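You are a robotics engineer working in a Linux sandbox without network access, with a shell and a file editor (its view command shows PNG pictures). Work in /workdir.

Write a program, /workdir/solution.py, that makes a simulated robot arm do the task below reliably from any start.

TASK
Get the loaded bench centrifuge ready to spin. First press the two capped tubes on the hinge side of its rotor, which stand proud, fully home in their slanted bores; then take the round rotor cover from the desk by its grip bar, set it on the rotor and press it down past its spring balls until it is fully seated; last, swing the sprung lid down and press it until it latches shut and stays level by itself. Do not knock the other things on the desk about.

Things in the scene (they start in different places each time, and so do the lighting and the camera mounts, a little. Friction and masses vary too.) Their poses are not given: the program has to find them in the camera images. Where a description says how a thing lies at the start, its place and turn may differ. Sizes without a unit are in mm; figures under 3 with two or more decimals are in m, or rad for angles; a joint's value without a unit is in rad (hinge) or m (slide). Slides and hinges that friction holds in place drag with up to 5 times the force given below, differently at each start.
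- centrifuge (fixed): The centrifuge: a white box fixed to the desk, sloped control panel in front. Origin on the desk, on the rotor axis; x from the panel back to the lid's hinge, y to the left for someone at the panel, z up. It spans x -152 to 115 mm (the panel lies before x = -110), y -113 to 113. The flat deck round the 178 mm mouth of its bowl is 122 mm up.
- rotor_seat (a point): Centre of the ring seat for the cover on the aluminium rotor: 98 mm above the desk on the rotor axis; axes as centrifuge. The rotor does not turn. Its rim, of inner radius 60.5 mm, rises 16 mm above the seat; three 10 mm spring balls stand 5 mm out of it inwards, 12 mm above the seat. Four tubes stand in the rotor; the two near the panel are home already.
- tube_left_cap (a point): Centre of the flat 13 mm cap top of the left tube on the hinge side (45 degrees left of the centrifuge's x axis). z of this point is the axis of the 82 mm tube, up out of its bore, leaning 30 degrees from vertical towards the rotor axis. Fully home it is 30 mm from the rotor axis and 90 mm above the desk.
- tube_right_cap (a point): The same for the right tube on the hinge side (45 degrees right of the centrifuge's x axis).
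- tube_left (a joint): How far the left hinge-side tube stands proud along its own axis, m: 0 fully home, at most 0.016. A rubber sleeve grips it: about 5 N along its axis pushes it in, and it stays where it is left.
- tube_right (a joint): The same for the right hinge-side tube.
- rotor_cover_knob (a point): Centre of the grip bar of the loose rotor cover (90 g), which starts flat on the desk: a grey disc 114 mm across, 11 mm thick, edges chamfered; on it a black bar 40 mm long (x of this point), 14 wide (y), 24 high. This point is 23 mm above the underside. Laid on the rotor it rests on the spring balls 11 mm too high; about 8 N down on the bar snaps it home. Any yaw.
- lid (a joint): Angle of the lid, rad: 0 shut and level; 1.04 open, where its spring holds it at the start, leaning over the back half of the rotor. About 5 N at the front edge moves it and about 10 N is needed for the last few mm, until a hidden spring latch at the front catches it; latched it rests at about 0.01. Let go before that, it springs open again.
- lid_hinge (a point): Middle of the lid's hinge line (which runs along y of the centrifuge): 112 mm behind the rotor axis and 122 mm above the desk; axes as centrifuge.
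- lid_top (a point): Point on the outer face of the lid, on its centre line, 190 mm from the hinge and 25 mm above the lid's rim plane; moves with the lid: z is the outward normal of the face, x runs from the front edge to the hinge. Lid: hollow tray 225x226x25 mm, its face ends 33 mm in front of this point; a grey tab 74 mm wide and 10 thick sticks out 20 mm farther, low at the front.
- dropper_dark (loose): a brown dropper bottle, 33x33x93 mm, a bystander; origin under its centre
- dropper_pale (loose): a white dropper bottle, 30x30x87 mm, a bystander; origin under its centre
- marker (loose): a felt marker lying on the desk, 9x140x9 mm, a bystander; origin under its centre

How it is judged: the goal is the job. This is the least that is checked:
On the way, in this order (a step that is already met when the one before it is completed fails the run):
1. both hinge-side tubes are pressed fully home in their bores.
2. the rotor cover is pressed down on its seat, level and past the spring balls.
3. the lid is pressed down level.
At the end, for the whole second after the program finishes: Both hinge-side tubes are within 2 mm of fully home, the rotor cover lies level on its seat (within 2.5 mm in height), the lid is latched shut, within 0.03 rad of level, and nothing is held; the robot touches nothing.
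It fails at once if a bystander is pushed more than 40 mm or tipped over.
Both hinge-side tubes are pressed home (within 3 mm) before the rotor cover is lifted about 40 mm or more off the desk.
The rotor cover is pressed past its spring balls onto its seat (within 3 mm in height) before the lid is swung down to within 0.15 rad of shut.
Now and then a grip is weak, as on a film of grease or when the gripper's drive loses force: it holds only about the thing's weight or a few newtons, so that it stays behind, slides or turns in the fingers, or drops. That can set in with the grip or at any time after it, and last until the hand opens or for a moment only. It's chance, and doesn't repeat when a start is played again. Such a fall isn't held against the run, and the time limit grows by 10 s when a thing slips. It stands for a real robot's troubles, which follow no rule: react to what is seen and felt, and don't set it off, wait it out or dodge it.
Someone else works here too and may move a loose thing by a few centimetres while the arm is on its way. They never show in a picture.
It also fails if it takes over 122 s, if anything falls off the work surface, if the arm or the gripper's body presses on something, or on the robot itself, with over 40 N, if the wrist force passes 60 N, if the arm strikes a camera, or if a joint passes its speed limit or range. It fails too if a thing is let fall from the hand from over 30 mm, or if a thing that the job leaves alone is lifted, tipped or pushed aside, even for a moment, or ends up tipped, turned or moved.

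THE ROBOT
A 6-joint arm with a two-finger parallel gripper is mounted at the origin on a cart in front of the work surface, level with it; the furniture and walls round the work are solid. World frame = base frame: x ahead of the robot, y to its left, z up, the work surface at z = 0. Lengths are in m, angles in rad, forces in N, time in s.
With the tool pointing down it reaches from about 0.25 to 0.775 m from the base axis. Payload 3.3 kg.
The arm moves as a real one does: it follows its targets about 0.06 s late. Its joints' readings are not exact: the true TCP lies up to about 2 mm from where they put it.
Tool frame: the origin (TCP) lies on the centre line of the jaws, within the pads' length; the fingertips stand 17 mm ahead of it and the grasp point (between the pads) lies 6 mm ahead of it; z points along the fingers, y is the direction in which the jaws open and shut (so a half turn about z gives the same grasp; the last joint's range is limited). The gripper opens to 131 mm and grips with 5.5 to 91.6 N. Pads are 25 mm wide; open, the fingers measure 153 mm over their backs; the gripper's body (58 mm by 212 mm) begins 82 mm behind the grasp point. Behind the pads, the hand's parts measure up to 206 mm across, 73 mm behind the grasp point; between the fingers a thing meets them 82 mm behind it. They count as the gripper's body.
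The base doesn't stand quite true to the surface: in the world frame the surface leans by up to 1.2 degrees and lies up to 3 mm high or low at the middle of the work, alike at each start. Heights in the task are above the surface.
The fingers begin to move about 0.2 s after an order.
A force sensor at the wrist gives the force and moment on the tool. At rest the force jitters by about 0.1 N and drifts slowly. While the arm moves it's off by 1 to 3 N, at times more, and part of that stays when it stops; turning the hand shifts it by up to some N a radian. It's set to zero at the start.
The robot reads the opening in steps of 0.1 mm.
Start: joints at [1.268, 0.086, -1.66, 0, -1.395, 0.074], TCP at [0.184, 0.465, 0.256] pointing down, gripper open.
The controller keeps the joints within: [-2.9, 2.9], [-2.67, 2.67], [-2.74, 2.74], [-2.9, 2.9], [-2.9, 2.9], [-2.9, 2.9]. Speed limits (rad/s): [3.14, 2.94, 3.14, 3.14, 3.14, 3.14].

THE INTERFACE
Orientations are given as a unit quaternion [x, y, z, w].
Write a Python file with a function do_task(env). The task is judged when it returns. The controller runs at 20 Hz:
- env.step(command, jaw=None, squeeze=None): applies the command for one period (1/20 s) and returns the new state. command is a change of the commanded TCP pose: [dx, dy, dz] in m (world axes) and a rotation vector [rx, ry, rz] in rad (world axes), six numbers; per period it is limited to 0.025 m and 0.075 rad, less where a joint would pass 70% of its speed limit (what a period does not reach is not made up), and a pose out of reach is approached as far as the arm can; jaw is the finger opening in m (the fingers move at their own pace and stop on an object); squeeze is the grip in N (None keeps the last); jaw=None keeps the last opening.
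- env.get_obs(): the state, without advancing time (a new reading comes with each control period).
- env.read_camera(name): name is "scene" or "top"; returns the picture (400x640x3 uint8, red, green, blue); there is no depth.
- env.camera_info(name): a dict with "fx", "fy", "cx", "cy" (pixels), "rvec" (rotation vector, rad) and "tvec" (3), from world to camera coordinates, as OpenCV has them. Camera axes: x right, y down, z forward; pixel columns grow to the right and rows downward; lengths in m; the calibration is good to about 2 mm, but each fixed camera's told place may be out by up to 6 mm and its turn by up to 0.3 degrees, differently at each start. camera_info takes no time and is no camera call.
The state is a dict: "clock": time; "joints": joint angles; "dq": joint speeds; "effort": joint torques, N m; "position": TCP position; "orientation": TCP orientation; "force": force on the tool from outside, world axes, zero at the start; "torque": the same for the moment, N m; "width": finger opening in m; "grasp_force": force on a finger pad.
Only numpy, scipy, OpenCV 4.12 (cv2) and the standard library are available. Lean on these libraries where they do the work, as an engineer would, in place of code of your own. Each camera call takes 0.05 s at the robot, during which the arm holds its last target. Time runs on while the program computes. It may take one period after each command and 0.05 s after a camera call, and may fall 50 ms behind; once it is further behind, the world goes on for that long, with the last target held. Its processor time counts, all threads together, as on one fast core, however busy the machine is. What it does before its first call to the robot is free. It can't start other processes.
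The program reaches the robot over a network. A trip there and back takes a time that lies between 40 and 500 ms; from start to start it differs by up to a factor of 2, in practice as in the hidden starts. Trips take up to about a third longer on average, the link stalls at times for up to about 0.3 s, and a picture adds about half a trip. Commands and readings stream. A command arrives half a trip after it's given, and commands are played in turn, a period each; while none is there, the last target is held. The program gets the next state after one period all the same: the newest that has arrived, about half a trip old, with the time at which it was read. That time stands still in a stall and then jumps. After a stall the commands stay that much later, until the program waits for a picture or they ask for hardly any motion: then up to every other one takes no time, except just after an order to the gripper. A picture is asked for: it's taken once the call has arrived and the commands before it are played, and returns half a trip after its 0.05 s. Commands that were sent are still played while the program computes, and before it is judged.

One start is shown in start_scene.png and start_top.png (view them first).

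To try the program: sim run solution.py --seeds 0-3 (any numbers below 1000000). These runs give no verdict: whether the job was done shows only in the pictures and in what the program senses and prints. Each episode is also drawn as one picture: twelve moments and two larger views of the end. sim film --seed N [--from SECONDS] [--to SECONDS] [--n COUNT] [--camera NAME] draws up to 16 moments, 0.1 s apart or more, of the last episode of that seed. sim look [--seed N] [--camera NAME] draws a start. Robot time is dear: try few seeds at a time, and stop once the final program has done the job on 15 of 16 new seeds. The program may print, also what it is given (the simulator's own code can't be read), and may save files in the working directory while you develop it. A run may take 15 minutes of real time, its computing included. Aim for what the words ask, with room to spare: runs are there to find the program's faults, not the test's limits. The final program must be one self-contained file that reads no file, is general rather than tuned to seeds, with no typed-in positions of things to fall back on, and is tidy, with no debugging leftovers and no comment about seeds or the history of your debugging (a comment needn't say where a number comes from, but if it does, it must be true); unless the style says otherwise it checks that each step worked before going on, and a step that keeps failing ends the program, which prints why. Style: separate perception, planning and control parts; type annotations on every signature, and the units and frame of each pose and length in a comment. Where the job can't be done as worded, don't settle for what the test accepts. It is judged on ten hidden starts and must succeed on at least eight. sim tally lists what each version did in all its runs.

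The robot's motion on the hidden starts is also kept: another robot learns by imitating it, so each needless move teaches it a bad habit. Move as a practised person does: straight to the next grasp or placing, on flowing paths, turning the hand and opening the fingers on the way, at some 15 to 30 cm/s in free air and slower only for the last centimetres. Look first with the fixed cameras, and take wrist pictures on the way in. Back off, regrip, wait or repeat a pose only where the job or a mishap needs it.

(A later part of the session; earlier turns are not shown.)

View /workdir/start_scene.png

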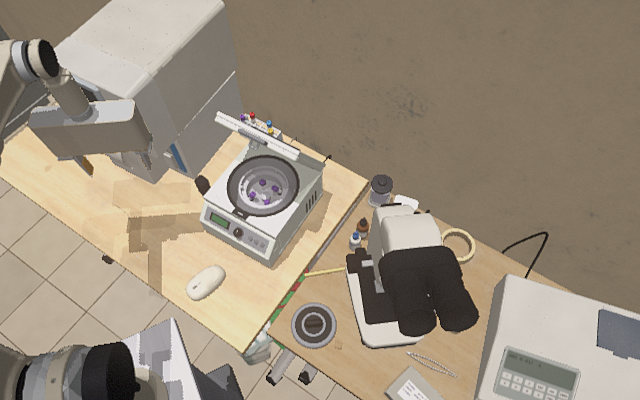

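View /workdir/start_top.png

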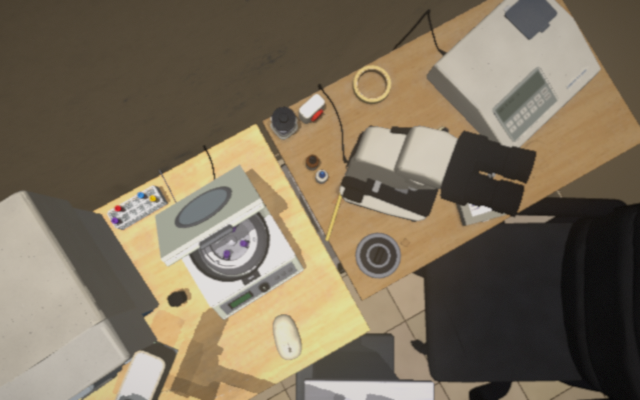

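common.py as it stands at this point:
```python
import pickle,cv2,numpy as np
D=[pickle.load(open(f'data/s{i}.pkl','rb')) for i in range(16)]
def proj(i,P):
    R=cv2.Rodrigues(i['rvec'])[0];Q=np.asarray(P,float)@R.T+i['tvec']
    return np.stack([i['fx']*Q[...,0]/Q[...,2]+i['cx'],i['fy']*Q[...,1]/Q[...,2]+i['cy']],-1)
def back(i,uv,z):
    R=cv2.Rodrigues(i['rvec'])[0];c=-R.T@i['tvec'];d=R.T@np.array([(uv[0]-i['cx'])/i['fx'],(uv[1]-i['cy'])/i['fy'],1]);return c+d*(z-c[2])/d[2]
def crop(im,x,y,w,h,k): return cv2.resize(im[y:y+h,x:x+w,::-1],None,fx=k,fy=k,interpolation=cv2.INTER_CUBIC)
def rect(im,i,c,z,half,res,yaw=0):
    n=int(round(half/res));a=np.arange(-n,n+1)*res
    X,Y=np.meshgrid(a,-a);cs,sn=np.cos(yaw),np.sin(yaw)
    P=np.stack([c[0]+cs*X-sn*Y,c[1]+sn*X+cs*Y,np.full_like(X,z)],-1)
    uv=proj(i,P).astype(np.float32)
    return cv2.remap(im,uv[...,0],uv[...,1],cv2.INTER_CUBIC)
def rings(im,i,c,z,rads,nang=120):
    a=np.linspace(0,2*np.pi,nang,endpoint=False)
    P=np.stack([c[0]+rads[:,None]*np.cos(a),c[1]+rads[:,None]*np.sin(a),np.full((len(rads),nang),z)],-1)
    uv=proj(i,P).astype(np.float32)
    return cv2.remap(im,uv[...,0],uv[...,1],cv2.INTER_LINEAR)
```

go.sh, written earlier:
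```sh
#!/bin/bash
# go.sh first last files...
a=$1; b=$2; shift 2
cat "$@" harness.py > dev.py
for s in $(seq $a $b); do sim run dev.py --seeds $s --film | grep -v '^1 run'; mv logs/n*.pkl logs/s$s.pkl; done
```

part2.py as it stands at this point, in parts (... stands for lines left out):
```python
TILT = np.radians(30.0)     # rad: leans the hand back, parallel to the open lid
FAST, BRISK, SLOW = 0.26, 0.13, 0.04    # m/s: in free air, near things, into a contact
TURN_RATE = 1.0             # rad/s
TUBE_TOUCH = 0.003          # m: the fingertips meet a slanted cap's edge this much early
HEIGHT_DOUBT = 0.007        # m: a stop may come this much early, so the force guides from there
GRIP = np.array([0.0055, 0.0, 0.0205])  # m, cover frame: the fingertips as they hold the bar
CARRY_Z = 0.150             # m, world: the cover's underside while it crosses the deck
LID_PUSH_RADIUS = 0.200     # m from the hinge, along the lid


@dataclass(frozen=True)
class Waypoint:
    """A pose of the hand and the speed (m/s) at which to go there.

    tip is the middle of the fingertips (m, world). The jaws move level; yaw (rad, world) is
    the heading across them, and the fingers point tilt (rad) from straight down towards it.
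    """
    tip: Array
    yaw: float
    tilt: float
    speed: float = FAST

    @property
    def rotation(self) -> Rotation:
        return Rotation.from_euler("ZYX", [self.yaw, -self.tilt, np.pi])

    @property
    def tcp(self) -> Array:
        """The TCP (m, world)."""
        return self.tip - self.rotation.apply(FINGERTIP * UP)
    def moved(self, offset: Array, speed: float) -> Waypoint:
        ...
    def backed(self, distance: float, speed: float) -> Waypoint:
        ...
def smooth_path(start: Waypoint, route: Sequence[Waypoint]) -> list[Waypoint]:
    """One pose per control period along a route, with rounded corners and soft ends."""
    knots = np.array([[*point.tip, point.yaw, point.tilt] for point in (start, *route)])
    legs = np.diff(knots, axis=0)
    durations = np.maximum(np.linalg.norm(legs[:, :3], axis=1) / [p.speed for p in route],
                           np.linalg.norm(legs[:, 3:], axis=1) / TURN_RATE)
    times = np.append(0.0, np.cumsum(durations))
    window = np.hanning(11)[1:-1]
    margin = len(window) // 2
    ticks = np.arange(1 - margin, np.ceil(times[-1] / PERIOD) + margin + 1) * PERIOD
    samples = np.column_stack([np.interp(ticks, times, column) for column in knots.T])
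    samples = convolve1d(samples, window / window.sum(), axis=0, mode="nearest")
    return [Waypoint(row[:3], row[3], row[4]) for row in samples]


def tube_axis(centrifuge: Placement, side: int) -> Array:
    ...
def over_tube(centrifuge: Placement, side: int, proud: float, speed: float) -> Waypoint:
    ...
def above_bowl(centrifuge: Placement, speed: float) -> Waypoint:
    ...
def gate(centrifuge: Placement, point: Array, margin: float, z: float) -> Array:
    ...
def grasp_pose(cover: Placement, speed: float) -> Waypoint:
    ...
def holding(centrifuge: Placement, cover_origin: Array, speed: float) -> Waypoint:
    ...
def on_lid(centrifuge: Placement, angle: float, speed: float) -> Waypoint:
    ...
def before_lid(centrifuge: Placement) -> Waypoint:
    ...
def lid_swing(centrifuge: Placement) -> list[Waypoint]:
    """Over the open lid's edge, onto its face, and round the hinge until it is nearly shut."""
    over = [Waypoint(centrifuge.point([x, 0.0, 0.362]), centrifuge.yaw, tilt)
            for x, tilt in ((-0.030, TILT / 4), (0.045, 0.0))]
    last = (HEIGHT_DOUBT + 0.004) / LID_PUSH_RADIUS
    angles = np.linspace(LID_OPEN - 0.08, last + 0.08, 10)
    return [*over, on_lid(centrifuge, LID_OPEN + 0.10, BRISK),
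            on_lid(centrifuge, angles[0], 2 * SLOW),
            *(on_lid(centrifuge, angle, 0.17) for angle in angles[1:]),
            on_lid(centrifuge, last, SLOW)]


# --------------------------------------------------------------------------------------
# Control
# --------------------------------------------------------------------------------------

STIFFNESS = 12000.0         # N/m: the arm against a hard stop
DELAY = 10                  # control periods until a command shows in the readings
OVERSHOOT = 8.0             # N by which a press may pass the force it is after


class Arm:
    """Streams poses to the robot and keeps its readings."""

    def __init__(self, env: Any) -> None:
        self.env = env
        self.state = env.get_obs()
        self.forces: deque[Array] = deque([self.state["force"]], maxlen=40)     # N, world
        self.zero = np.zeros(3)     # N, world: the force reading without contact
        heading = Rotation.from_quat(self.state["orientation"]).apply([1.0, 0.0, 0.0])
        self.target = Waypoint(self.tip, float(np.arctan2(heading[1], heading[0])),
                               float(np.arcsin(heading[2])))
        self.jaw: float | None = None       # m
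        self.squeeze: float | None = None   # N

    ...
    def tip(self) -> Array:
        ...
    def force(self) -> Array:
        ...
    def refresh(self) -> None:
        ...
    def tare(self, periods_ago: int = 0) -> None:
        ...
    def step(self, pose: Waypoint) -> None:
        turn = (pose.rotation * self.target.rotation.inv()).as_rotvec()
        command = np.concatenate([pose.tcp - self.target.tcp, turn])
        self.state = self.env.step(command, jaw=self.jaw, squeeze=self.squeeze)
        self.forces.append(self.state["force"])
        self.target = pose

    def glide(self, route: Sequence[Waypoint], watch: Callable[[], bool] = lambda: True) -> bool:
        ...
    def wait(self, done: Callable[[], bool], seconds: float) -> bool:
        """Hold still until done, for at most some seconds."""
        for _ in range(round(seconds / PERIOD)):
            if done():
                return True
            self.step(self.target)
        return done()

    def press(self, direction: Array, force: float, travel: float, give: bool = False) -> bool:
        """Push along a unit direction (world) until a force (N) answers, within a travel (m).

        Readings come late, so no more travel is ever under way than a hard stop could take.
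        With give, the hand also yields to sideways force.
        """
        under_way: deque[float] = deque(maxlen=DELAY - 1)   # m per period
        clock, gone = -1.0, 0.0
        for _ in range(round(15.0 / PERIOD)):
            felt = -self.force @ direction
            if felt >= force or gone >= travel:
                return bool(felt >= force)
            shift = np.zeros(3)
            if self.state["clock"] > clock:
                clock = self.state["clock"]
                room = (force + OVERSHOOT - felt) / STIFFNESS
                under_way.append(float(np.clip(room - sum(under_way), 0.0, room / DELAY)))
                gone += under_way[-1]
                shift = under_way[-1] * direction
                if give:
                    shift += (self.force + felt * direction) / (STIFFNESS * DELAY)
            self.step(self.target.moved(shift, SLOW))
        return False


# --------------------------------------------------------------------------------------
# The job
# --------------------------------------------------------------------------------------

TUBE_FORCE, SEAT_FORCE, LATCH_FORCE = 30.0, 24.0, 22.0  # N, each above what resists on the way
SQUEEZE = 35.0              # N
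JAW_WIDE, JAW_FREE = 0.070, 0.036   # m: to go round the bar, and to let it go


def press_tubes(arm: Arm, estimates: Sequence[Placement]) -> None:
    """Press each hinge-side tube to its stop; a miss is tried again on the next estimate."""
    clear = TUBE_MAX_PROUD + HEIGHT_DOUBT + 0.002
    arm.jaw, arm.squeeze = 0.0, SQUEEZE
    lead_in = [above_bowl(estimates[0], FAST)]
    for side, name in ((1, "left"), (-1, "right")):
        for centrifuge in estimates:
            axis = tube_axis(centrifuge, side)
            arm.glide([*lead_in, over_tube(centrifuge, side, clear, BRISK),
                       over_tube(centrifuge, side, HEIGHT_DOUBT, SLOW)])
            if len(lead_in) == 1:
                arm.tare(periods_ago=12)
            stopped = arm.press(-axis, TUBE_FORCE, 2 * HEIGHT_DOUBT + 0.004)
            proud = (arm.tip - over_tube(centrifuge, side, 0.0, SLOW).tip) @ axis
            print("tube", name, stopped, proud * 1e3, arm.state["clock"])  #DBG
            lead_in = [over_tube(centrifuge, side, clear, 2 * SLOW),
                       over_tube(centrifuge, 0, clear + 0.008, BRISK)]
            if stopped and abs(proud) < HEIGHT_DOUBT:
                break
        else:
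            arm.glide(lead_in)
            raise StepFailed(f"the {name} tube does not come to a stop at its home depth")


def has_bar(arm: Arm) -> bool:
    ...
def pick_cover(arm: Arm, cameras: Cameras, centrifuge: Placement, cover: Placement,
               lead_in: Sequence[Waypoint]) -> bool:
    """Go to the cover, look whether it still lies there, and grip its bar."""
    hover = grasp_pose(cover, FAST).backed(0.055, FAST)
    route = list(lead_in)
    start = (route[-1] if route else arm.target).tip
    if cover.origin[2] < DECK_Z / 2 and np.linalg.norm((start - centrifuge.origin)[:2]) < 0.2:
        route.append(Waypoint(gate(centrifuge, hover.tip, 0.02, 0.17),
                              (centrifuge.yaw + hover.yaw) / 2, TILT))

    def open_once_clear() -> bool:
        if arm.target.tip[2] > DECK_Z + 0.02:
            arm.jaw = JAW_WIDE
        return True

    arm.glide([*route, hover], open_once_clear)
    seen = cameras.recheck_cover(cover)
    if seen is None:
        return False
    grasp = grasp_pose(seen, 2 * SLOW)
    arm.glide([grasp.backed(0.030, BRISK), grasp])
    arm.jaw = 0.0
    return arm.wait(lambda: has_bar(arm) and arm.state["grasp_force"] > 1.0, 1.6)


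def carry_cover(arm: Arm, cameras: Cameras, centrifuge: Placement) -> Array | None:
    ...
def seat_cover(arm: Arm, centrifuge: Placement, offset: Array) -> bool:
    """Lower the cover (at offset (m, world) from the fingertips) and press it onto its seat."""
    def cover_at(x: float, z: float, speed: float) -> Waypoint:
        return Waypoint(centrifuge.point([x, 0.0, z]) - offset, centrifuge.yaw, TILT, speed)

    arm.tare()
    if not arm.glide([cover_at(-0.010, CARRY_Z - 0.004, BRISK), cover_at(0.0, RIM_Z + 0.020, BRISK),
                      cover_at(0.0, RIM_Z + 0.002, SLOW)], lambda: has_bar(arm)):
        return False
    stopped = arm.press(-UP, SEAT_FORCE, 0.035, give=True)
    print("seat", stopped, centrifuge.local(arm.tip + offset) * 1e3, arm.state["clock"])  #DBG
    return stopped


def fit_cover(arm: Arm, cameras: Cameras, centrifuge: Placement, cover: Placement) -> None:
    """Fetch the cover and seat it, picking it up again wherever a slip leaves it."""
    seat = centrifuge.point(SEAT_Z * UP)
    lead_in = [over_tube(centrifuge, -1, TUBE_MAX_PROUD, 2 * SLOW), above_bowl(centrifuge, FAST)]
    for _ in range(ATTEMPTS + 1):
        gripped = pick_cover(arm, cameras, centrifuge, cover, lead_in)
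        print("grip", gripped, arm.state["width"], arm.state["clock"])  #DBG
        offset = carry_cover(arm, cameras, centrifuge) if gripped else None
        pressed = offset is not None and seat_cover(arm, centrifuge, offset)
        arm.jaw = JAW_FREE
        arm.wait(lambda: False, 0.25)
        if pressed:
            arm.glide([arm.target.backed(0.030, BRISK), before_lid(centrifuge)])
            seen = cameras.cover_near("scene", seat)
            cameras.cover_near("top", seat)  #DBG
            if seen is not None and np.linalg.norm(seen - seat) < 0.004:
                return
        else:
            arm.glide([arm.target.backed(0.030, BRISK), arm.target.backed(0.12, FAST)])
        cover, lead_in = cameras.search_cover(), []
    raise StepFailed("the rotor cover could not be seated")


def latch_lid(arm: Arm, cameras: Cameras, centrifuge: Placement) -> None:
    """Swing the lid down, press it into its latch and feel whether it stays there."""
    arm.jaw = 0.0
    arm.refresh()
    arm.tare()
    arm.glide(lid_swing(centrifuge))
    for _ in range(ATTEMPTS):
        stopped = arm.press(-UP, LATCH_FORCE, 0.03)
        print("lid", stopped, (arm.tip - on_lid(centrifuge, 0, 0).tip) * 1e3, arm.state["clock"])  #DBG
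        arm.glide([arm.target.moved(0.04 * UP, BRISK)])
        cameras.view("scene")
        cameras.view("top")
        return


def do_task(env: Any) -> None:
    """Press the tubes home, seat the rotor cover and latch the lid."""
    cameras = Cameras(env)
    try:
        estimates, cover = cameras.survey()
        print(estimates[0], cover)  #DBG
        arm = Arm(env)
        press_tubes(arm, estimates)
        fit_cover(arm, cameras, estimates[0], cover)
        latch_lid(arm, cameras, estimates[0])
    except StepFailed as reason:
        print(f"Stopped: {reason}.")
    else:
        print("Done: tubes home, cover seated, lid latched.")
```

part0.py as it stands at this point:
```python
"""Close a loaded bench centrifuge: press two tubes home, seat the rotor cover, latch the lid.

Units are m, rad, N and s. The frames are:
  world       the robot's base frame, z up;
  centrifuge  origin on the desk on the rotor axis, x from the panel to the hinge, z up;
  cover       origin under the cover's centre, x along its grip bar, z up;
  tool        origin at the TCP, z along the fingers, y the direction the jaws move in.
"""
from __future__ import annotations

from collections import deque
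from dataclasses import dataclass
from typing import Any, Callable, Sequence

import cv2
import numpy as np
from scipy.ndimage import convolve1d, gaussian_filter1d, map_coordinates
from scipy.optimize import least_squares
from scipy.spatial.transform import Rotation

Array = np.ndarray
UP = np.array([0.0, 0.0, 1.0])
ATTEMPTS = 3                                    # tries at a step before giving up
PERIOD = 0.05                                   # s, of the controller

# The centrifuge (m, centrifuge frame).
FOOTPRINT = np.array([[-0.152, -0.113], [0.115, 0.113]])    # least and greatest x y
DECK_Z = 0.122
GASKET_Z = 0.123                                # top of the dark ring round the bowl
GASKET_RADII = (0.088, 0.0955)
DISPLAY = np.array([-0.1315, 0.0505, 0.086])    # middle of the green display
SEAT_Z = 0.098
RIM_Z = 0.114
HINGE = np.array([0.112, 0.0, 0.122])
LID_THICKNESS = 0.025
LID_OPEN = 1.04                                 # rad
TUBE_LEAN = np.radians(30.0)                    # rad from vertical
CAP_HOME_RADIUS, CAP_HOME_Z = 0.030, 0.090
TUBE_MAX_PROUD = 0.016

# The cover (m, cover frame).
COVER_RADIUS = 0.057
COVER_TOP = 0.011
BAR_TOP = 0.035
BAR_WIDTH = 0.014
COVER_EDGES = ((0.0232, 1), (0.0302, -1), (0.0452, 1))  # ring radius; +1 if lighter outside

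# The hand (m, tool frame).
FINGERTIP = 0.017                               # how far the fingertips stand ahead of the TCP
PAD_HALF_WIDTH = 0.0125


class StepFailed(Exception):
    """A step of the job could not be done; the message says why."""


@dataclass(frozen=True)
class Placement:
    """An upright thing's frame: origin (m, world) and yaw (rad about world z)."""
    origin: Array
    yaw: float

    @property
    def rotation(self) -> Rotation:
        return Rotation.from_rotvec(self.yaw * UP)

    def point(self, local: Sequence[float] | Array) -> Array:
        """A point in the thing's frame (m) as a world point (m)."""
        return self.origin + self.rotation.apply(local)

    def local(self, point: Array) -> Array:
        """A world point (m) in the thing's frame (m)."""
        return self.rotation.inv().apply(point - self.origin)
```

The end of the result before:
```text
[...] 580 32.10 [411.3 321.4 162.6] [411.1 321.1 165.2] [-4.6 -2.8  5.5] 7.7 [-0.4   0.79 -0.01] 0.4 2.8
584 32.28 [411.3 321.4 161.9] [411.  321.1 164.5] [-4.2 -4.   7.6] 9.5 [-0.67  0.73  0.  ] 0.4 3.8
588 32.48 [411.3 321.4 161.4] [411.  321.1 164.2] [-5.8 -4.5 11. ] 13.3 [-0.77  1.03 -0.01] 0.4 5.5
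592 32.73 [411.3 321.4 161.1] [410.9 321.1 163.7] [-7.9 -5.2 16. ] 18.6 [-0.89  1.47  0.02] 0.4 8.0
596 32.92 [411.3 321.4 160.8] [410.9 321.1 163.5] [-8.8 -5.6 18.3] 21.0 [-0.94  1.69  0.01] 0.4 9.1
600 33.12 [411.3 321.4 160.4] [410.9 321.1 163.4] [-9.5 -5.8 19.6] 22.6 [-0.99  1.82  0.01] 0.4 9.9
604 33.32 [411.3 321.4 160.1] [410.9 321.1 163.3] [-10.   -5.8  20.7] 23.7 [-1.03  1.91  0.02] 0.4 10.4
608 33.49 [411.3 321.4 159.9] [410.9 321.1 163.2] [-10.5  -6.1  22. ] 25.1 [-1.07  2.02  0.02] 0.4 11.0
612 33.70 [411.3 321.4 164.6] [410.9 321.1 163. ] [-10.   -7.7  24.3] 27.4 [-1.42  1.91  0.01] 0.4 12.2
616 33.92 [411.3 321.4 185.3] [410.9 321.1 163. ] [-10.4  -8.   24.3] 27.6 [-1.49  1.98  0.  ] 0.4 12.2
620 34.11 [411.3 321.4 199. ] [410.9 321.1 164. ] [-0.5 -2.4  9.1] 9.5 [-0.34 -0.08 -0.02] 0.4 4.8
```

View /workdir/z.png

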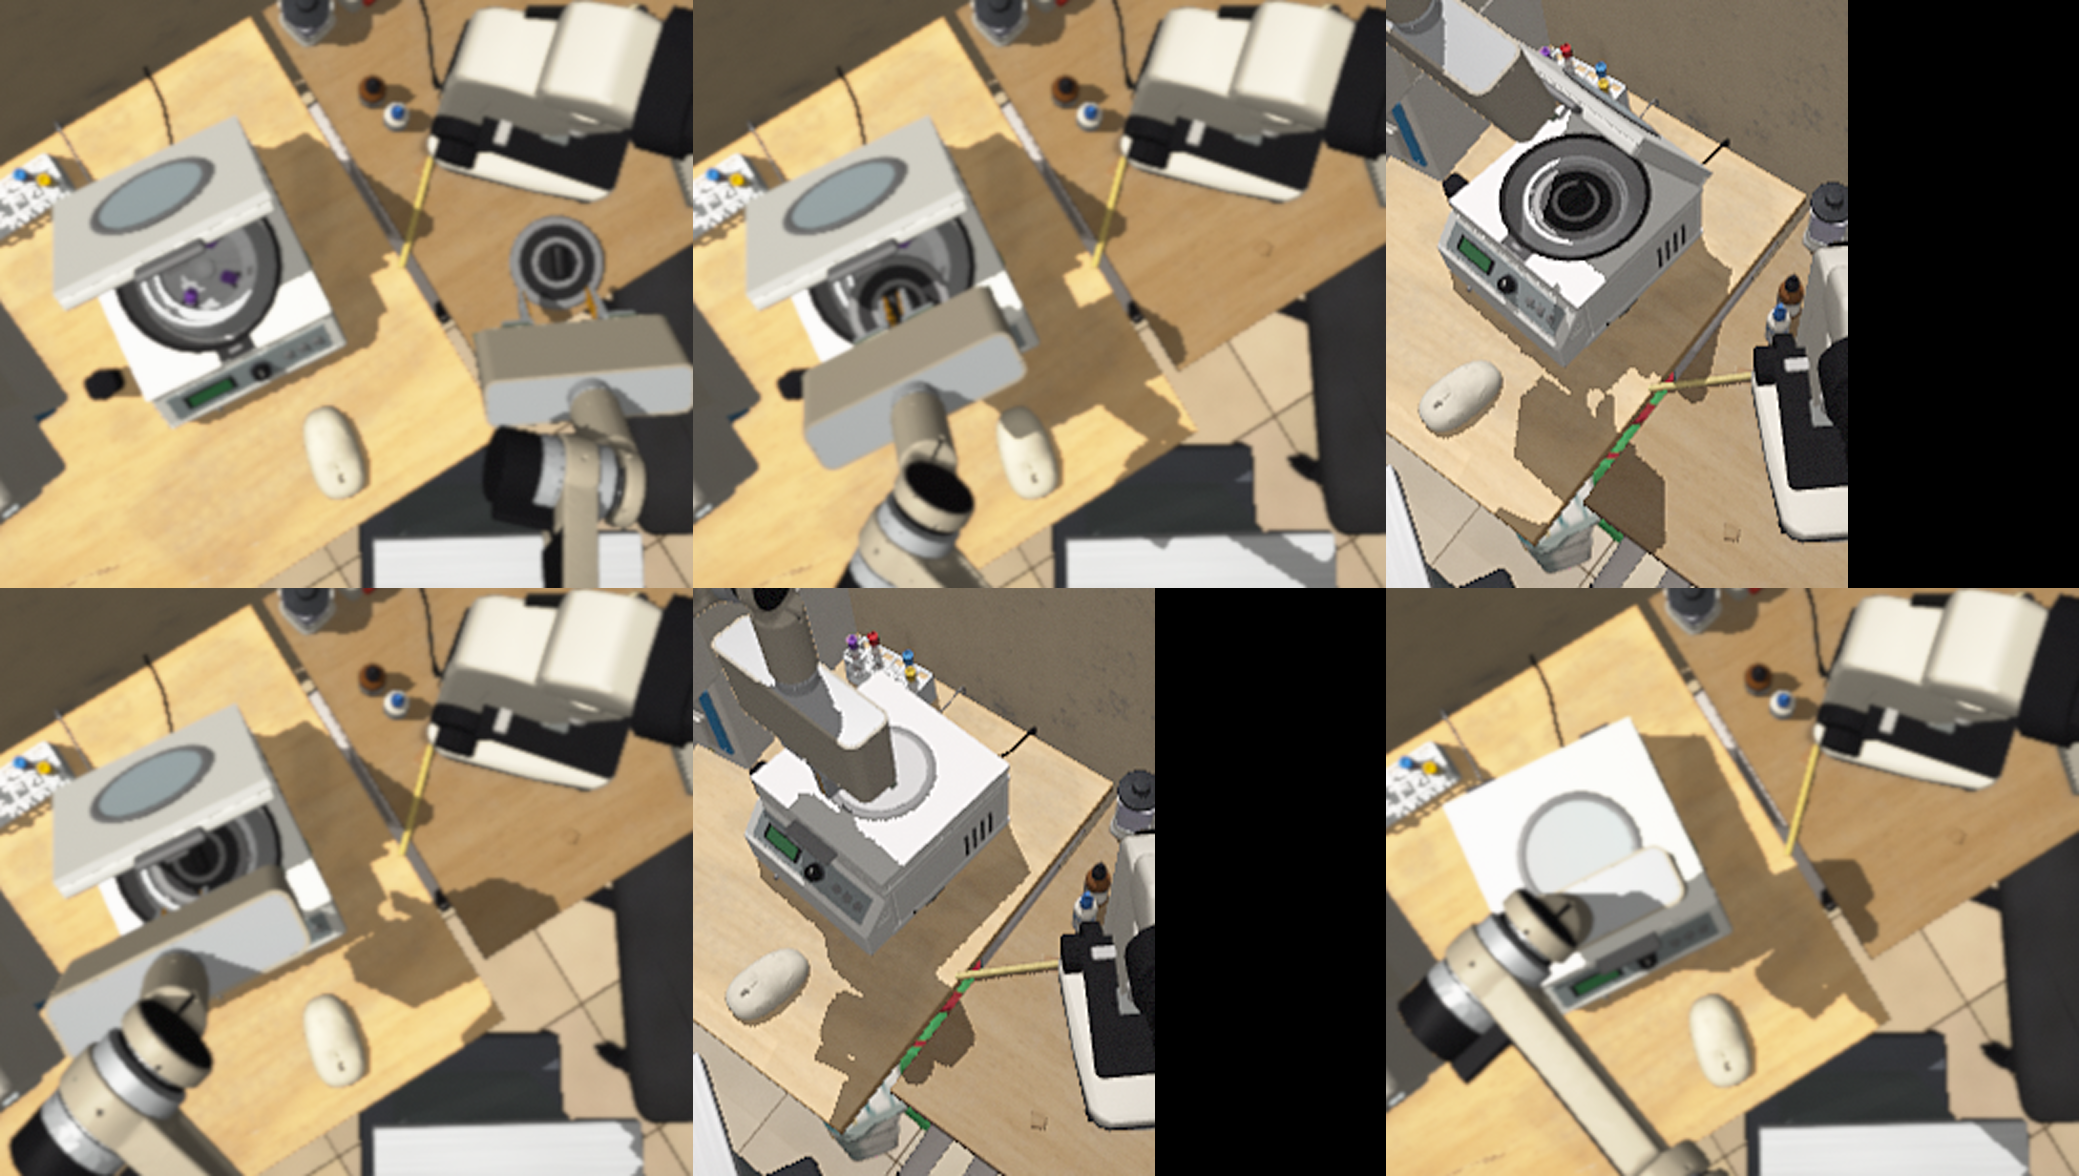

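```bash
cd /workdir; python3 - <<'E'
s=open('part2.py').read()
def rep(a,b):
    global s
    assert s.count(a)==1,a
    s=s.replace(a,b)
rep('''    the heading across them, and the fingers point tilt (rad) from straight down towards it.
''','''    the heading across them, and the fingers point tilt (rad) from straight down towards it.
    jaw (m), if given, is ordered as the hand sets out for this pose.
''')
rep('''    speed: float = FAST

''','''    speed: float = FAST
    jaw: float | None = None

''')
rep('''    return [Waypoint(row[:3], row[3], row[4]) for row in samples]
''','''    heading_for = np.searchsorted(times[1:-1], ticks)
    return [Waypoint(row[:3], row[3], row[4], jaw=route[leg].jaw)
            for row, leg in zip(samples, heading_for)]
''')
rep('''    last = (HEIGHT_DOUBT + 0.004) / LID_PUSH_RADIUS
    angles = np.linspace(LID_OPEN - 0.08, last + 0.08, 10)''','''    last = HEIGHT_DOUBT / LID_PUSH_RADIUS
    angles = np.linspace(LID_OPEN - 0.08, last + 0.10, 10)''')
rep('centrifuge.yaw, tilt)\n','centrifuge.yaw, tilt, jaw=0.0)\n')
rep('OVERSHOOT = 8.0             # N by which a press may pass the force it is after','FORCE_CEILING = 38.0        # N that a press stays under\nSQUEEZE = 35.0              # N')
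rep('(force + OVERSHOOT - felt)','(FORCE_CEILING - felt)')
rep('''        self.jaw: float | None = None       # m
        self.squeeze: float | None = None   # N
''','')
rep('jaw=self.jaw, squeeze=self.squeeze','jaw=pose.jaw, squeeze=SQUEEZE')
rep('''30.0, 24.0, 22.0  # N, each above what resists on the way
SQUEEZE = 35.0              # N
''','''30.0, 22.0, 22.0  # N, each above what resists on the way
''')
rep('''    arm.jaw, arm.squeeze = 0.0, SQUEEZE
    lead_in = [above_bowl(estimates[0], FAST)]''','''    lead_in = [replace(above_bowl(estimates[0], FAST), jaw=0.0)]''')
rep('''    hover = grasp_pose(cover, FAST).backed(0.055, FAST)''','''    hover = replace(grasp_pose(cover, FAST).backed(0.055, FAST), jaw=JAW_WIDE)''')
rep('''
    def open_once_clear() -> bool:
        if arm.target.tip[2] > DECK_Z + 0.02:
            arm.jaw = JAW_WIDE
        return True

    arm.glide([*route, hover], open_once_clear)''','''    arm.glide([*route, hover])''')
rep('''    arm.glide([grasp.backed(0.030, BRISK), grasp])
    arm.jaw = 0.0
''','''    arm.glide([grasp.backed(0.030, BRISK), grasp.backed(0.003, 2 * SLOW), replace(grasp, jaw=0.0)])
''')
rep('cover_at(0.0, RIM_Z + 0.020, BRISK)','cover_at(0.0, RIM_Z + 0.022, BRISK)')
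rep('RIM_Z + 0.002, SLOW','RIM_Z + HEIGHT_DOUBT, SLOW')
rep('SEAT_FORCE, 0.035','SEAT_FORCE, 0.040')
rep('''        arm.jaw = JAW_FREE
        arm.wait(lambda: False, 0.25)
''','''        arm.release(JAW_FREE)
''')
rep('''    def press(self''','''    def release(self, jaw: float) -> None:
        """Open the jaws to a width (m) and hold still until they have begun to move."""
        for _ in range(round(0.25 / PERIOD)):
            self.step(replace(self.target, jaw=jaw))

    def press(self''')
rep('''            cameras.cover_near("top", seat)  #DBG
''','')
a=s.index('def latch_lid');b=s.index('def do_task')
s=s[:a]+'''def latch_lid(arm: Arm, centrifuge: Placement) -> None:
    """Swing the lid down, press it into its latch, and feel that it does not follow the hand up."""
    shut = on_lid(centrifuge, 0.0, SLOW)
    arm.refresh()
    arm.tare()
    route = lid_swing(centrifuge)
    for force in np.linspace(LATCH_FORCE, TUBE_FORCE, ATTEMPTS):
        arm.glide(route)
        stopped = arm.press(-UP, force, 2 * HEIGHT_DOUBT + 0.004)
        height = arm.tip[2] - shut.tip[2]
        print("lid", stopped, height * 1e3, arm.state["clock"])  #DBG
        arm.glide([arm.target.moved(0.035 * UP, BRISK)])
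        lifted = arm.wait(lambda: arm.tip[2] > arm.target.tip[2] - 0.002, 1.5)
        print("after", arm.state["grasp_force"], arm.force)  #DBG
        if not stopped or abs(height) > HEIGHT_DOUBT:
            raise StepFailed("the lid does not come to a stop where it is level")
        if lifted and arm.state["grasp_force"] < 0.5 and arm.force[2] < 4.0:
            return
        route = [shut.moved(HEIGHT_DOUBT * UP, SLOW)]
    raise StepFailed("the lid does not stay latched")


'''+s[b:]
rep('latch_lid(arm, cameras, estimates[0])','latch_lid(arm, estimates[0])')
open('part2.py','w').write(s)
E
sed -i 's/import dataclass$/import dataclass, replace/' part0.py
./go.sh 3 8 part0.py part1.py part2.py
```

```text
seed 3: ran (34.47 s, 0.05 s of it while the program computed)
  peaks (forces smoothed over 0.04 s; joint_speed as a share of its limit): {'wrist_N': 38.0, 'joint_speed': 0.49}; upsets: ['rotor_cover was moved 25 mm at 12.5 s']
  printed:
    Placement(origin=array([0.50455801, 0.3123989 , 0.        ]), yaw=0.5469917826131591) Placement(origin=array([ 0.45883986, -0.02682297,  0.        ]), yaw=-0.12217304763960307)
    tube left True -1.1482229743842123 6.3417
    tube right True -1.8394033979479996 11.0583
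    recheck [-13.15022504  21.35901343] 0.7361111111111112 [-7. -2.]
    grip True 0.013802 15.4167
    near top [ 0.58363052 -3.91920498] 0.5694444444444444
    seat True [1.26812113e+00 4.85148721e-02 1.01936781e+02] 23.8
    near scene [-0.14940388  0.78165648] 0.7870370370370371
    lid True -1.9108041804526965 31.9667
    after 0.0 [-8.28200312e-02  1.64553663e-04  4.31838282e-01]
    Done: tubes home, cover seated, lid latched.
seed 3 drawn, picture: /workdir/pics/film_19_3.png
seed 4: ran (35.26 s)
  peaks (forces smoothed over 0.04 s; joint_speed as a share of its limit): {'wrist_N': 39.9, 'joint_speed': 0.44}
  printed:
    Placement(origin=array([0.50465112, 0.3054701 , 0.        ]), yaw=0.4218430975877315) Placement(origin=array([0.5057358 , 0.00997749, 0.        ]), yaw=0.29670597283903605)
    tube left True -2.4063280047678184 7.2
    tube right True -3.447100643664804 11.4
    recheck [-1.77574004  1.6094445 ] 0.9629629629629629 [17. 16.]
    grip True 0.013904999999999999 15.8167
    near top [-0.94013014  5.38891992] 0.6944444444444444
    seat True [ 1.36747375e+00 -4.45944925e-02  1.01178892e+02] 24.2833
    near scene [-0.38395886  0.40917609] 0.6944444444444444
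    lid True -1.8774670074173383 32.5833
    after 0.0 [0.23445143 0.23524436 1.57326923]
    Done: tubes home, cover seated, lid latched.
seed 4 drawn, picture: /workdir/pics/film_20_4.png
seed 5: ran (32.46 s)
  peaks (forces smoothed over 0.04 s; joint_speed as a share of its limit): {'wrist_N': 32.85, 'joint_speed': 0.48}
  printed:
    Placement(origin=array([0.48497328, 0.34790984, 0.        ]), yaw=0.4701342583209366) Placement(origin=array([ 0.45573627, -0.08108481,  0.        ]), yaw=0.13962634015954636)
    tube left True 1.2379273891581872 5.7333
    tube right True 0.08920153235247501 9.4833
    recheck [-1.77962318  1.69351096] 0.9490740740740741 [8. 7.]
    grip True 0.013699 14.0333
    near top [-0.59083498  0.29277419] 0.5925925925925926
    seat True [  0.66111884   0.20685879 103.97111046] 22.0167
    near scene [-0.29068992  0.58009018] 0.7962962962962963
    lid True -1.1143550672450264 29.9833
    after 0.0 [1.38156289 1.01060259 1.23534141]
    Done: tubes home, cover seated, lid latched.
seed 5 drawn, picture: /workdir/pics/film_21_5.png
seed 6: ran (31.99 s)
  peaks (forces smoothed over 0.04 s; joint_speed as a share of its limit): {'wrist_N': 37.75, 'joint_speed': 0.47}
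  printed:
    Placement(origin=array([0.46725976, 0.34317176, 0.        ]), yaw=0.4916460680383073) Placement(origin=array([ 0.50583955, -0.03609585,  0.        ]), yaw=-0.4188790204786391)
    tube left True 1.6266231174400916 5.575
    tube right True 0.5284852706894725 8.9083
    recheck [0.04969278 0.90778395] 0.8935185185185185 [-24. -24.]
    grip True 0.013802 13.3917
    near top [-0.25179157 -1.13777514] 0.5231481481481481
    seat True [  1.99358612  -0.16348384 104.02291074] 21.7
    near scene [-0.20269096  1.14674209] 0.7592592592592593
    lid True -1.2063448342931327 29.5333
    after 0.0 [-0.5134233  -0.07651011  0.07467409]
    Done: tubes home, cover seated, lid latched.
seed 6 drawn, picture: /workdir/pics/film_22_6.png
seed 7: ran (33.88 s)
  peaks (forces smoothed over 0.04 s; joint_speed as a share of its limit): {'wrist_N': 39.34, 'joint_speed': 0.48}
  printed:
    Placement(origin=array([0.48811403, 0.31732349, 0.        ]), yaw=0.4550376447175002) Placement(origin=array([ 0.4729924 , -0.01689903,  0.        ]), yaw=-0.3141592653589793)
    tube left True 0.7631762855995665 6.125
    tube right True -0.5909398995537148 9.7583
    recheck [1.24211455 0.97478587] 0.9259259259259259 [-18. -19.]
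    grip True 0.013802 14.4167
    near top [1.46841395 1.26776467] 0.6620370370370371
    seat True [  1.52588172   0.27419989 102.03945939] 22.8417
    near scene [-0.63946797  0.17668736] 0.6435185185185185
    lid True -1.665418575404809 31.1417
    after 0.0 [0.40655735 0.62802764 0.34847677]
    Done: tubes home, cover seated, lid latched.
seed 7 drawn, picture: /workdir/pics/film_23_7.png
seed 8: ran (32.91 s, 0.05 s of it while the program computed)
  peaks (forces smoothed over 0.04 s; joint_speed as a share of its limit): {'wrist_N': 36.3, 'joint_speed': 0.48}; upsets: ['rotor_cover was moved 16 mm at 11.8 s']
  printed:
    Placement(origin=array([0.49374123, 0.32300886, 0.        ]), yaw=0.5974700076819173) Placement(origin=array([ 0.46494568, -0.07803433,  0.        ]), yaw=-0.2792526803190927)
    tube left True 0.5488627369225907 5.8667
    tube right True 0.23136419060803223 9.6083
    recheck [ 8.56439034 13.59215503] 0.8888888888888888 [-16. -15.]
    grip True 0.013802 14.2
    near top [ 2.60821324 -3.06778738] 0.5925925925925926
    seat True [  1.63651946  -0.31800351 102.52237496] 22.4083
    near scene [-0.2760857   0.49744916] 0.7129629629629629
    lid True -1.551403596797979 30.4083
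    after 0.0 [ 0.29148065 -0.16533806  1.74281942]
    Done: tubes home, cover seated, lid latched.
seed 8 drawn, picture: /workdir/pics/film_24_8.png
```

```bash
cd /workdir; cat > audit.py <<'E'
import pickle,sys,numpy as np,cv2
from scipy.spatial.transform import Rotation as Ro
np.set_printoptions(suppress=True,linewidth=200,precision=1)
rows=[]
for s in sys.argv[1:]:
    d=pickle.load(open(f'logs/s{s}.pkl','rb'));L=d['log']
    t=np.array([l['clock'] for l in L]);F=np.array([l['force'] for l in L]);P=np.array([l['position'] for l in L]);J=np.array([l['joints'] for l in L]);W=np.array([l['width'] for l in L]);G=np.array([l['grasp_force'] for l in L])
    f=np.linalg.norm(F,axis=1);on=np.convolve(f>6,np.ones(5),'same')>0
    e=np.flatnonzero(np.diff(np.r_[0,on,0]));o=[]
    for a,b in zip(e[::2],e[1::2]):
        k=a+f[a:b].argmax();a=min(a+2,k);o.append(f"t{t[a]:.1f} {np.linalg.norm(P[k]-P[a])*1e3:.0f}mm {np.median(f[a:k+1]):.0f}/{f[k]:.0f}N")
    print(s,' | '.join(o),'J3',J[:,2].min().round(2),J[:,2].max().round(2),'J5',J[:,4].max().round(2))
    im=np.full((150,1600,3),255,np.uint8)
    for y,c in((f*3,(0,0,200)),(P[:,2]*380,(200,0,0)),(W*1000,(0,150,0)),(G*3,(150,150,150))):
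        cv2.polylines(im,[np.c_[t*33,148-y].astype(np.int32)],False,c,1,cv2.LINE_AA)
    cv2.putText(im,s,(1540,30),0,.7,(0,0,0));rows.append(im)
cv2.imwrite('a.png',np.vstack(rows))
E
python3 audit.py 3 4 5 6 7 8
python3 -c "
from common import *
d=D[0]
cv2.imwrite('z.png',np.hstack([crop(d['scene'][0],320,170,180,190,5),crop(d['top'][0],325,90,200,190,5)]))"
```

View /workdir/a.png

View /workdir/z.png

View /workdir/pics/film_20_4.png

```text
3 t3.8 9mm 13/35N | t8.0 11mm 13/38N | t20.7 2mm 9/10N | t22.4 4mm 14/34N | t29.0 21mm 9/29N J3 -2.56 -0.96 J5 -0.21
4 t4.2 11mm 10/34N | t8.9 11mm 7/39N | t21.6 3mm 8/9N | t23.0 4mm 13/37N | t29.2 0mm 7/7N | t29.8 7mm 8/14N | t31.2 0mm 6/6N | t31.8 2mm 22/29N J3 -2.33 -0.98 J5 -0.33
5 t3.4 9mm 13/33N | t7.2 11mm 13/34N | t19.2 2mm 9/10N | t21.3 2mm 22/33N | t27.0 26mm 10/28N J3 -2.44 -0.95 J5 -0.36
6 t3.4 13mm 15/39N | t7.0 12mm 10/35N | t10.7 0mm 8/8N | t11.2 28mm 6/6N | t12.6 0mm 6/6N | t14.0 0mm 7/7N | t15.0 0mm 8/8N | t18.6 5mm 8/10N | t20.8 2mm 23/34N | t26.7 25mm 10/28N J3 -2.42 -1.02 J5 -0.34
7 t3.9 10mm 14/40N | t7.7 13mm 8/39N | t20.0 2mm 10/12N | t21.4 4mm 21/41N | t28.2 24mm 10/31N J3 -2.51 -1.01 J5 -0.3
8 t3.6 13mm 11/34N | t7.3 11mm 12/32N | t11.4 0mm 9/9N | t19.6 1mm 7/8N | t20.9 5mm 13/30N | t26.9 52mm 7/7N | t27.8 5mm 7/14N | t29.6 2mm 20/27N J3 -2.52 -0.98 J5 -0.22
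```

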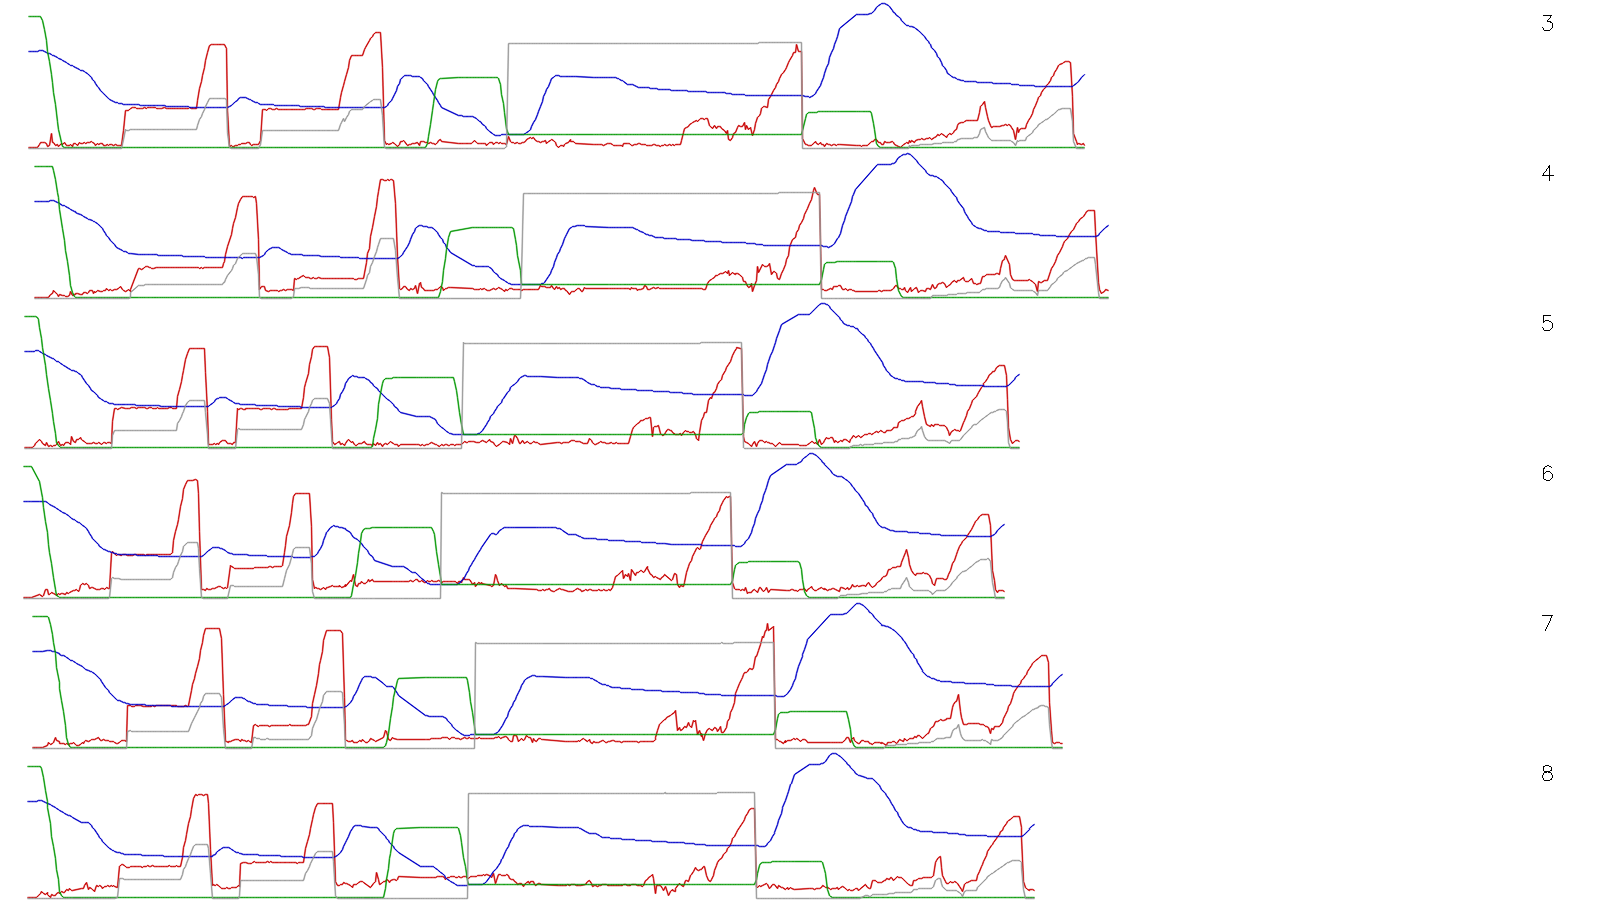

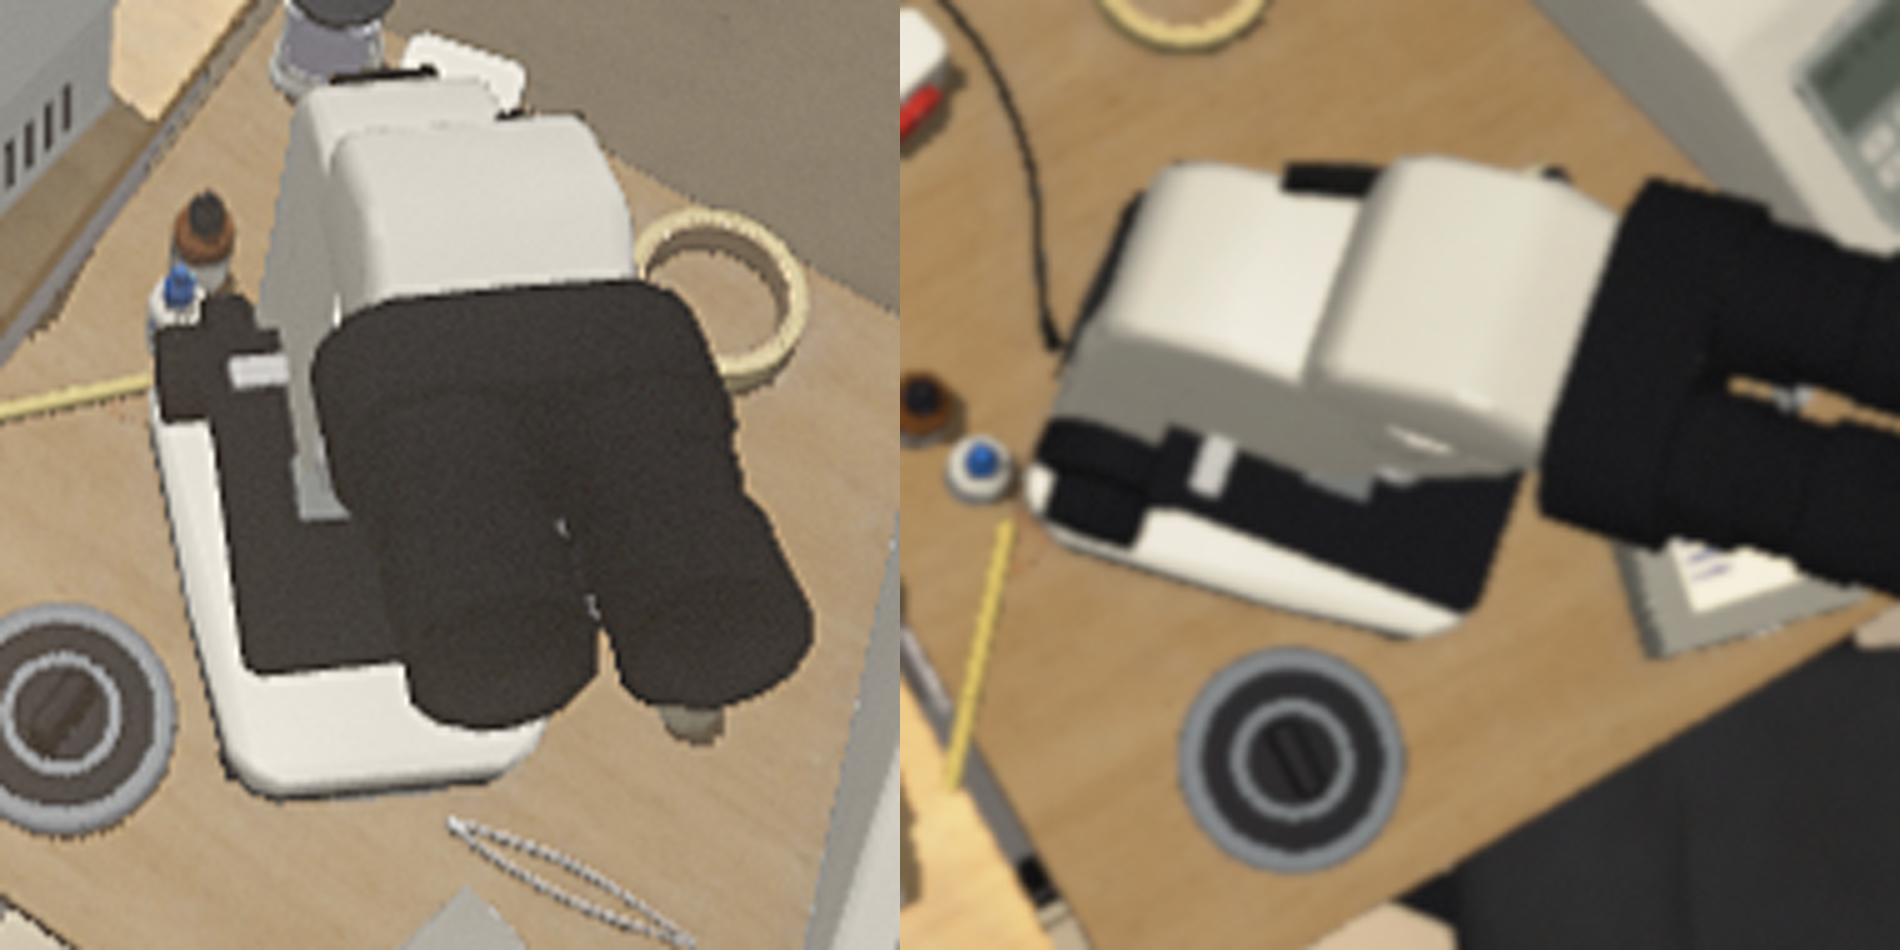

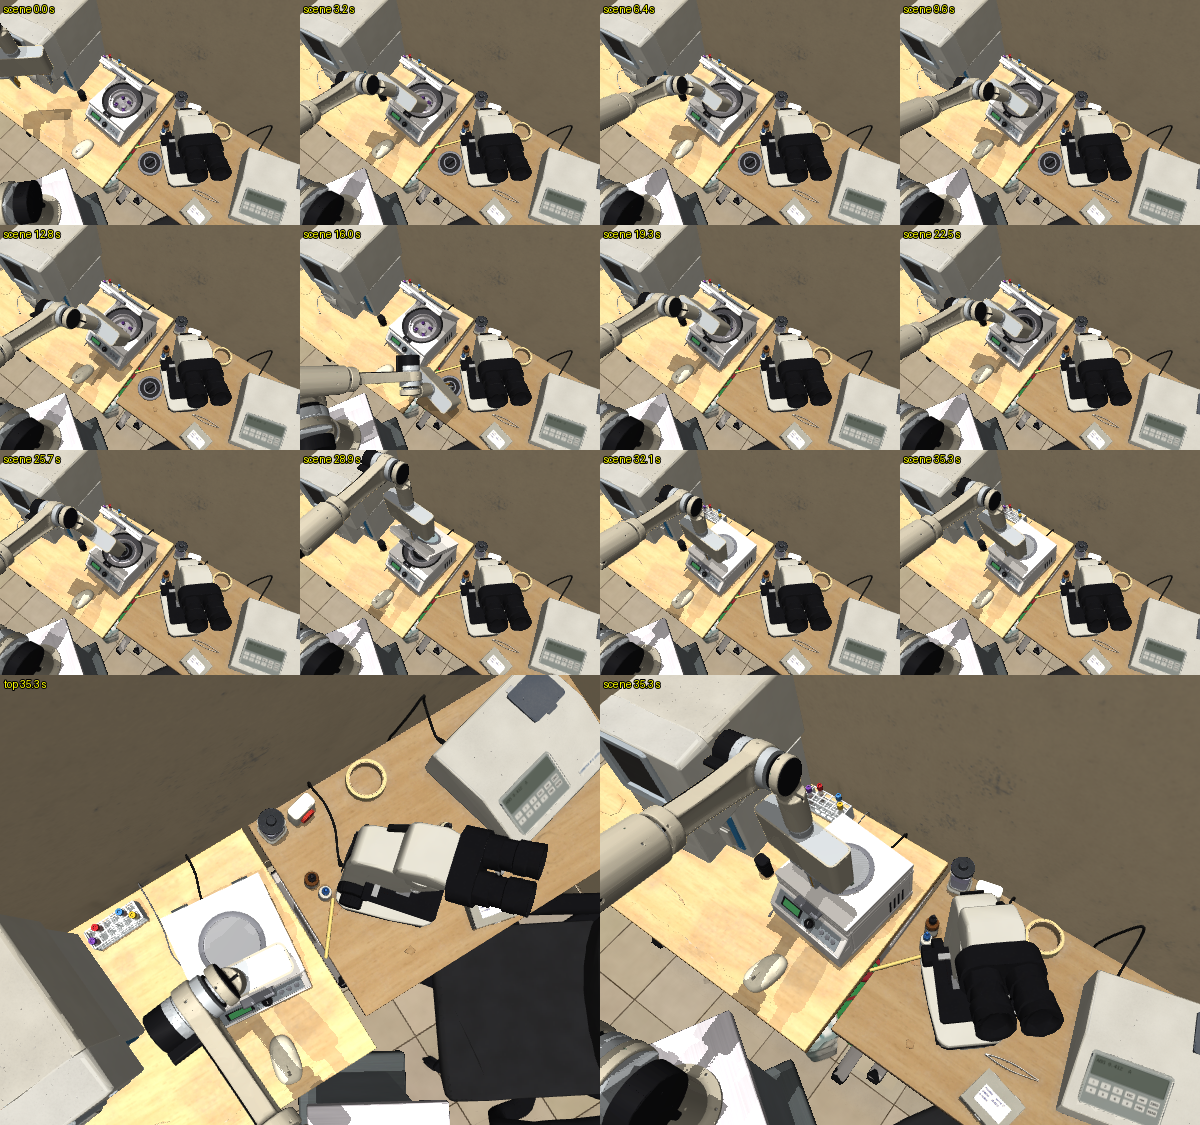

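```bash
cd /workdir; cat > kin.py <<'E'
import pickle,numpy as np
from scipy.spatial.transform import Rotation as Ro
from scipy.optimize import least_squares
AX=np.array([[0,0,1],[0,1,0],[0,1,0],[0,0,1],[0,1,0],[0,0,1]],float)
def fk(q,par,sg):
    q=np.atleast_2d(q);R=Ro.identity(len(q));p=np.zeros((len(q),3));off=par[:18].reshape(6,3)
    for k in range(6):
        R=R*Ro.from_rotvec(q[:,k:k+1]*AX[k]*sg[k]);p=p+R.apply(off[k])
    return p,R*Ro.from_rotvec(par[18:21])
if __name__=='__main__':
    import itertools
    L=sum([pickle.load(open(f'logs/s{s}.pkl','rb'))['log'][::25] for s in range(3,9)],[])
    Q=np.array([l['joints'] for l in L]);P=np.array([l['position'] for l in L]);O=Ro.from_quat([l['orientation'] for l in L])
    best=[]
    for sg in itertools.product([1,-1],repeat=5):
        sg=(1,)+sg;R=fk(Q,np.zeros(21),sg)[1].inv()*O;best.append(((R*R.mean().inv()).magnitude().mean(),sg,R.mean().as_rotvec()))
    e,sg,rv=min(best,key=lambda b:b[0]);print(e,sg,rv)
    f=least_squares(lambda x:np.r_[(fk(Q,np.r_[x,rv],sg)[0]-P).ravel(),1e-4*x],np.zeros(18));print(f.x.reshape(6,3).round(4),np.abs(f.fun).max())
    pickle.dump((np.r_[f.x,rv],sg),open('kin.pkl','wb'))
    from common import *
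    d=D[0]
    def tri(a,b):
        A=np.zeros((3,3));c=np.zeros(3)
        for n,uv in(('scene',(320+a[0]/5,170+a[1]/5)),('top',(325+(b[0]-900)/5,90+b[1]/5))):
            p=back(d[n+'_info'],uv,0);v=back(d[n+'_info'],uv,1)-p;v/=np.linalg.norm(v);M=np.eye(3)-np.outer(v,v);A+=M;c+=M@p
        return np.linalg.solve(A,c).round(3)
    print('stage',tri((248,672),(1472,612)),tri((210,425),(1160,510)),'knob',tri((162,420),(1135,548)),'base',tri((235,770),(1420,635)),'head',tri((315,345),(1540,510)))
E
python3 kin.py
```

```text
2.130447469284897e-16 (1, 1, -1, 1, -1, 1) [5.27743303e-18 0.00000000e+00 3.14159265e+00]
[[ 0.      0.0045  0.279 ]
 [-0.      0.0045  0.3918]
 [-0.      0.0045  0.2361]
 [-0.     -0.0252  0.2361]
 [ 0.     -0.0252  0.1657]
 [-0.      0.      0.1656]] 3.9175999822034447e-05
stage [ 0.545 -0.111  0.161] [0.598 0.021 0.092] knob [0.58  0.033 0.092] base [ 0.545 -0.116  0.015] head [ 0.566 -0.083  0.42 ]
```

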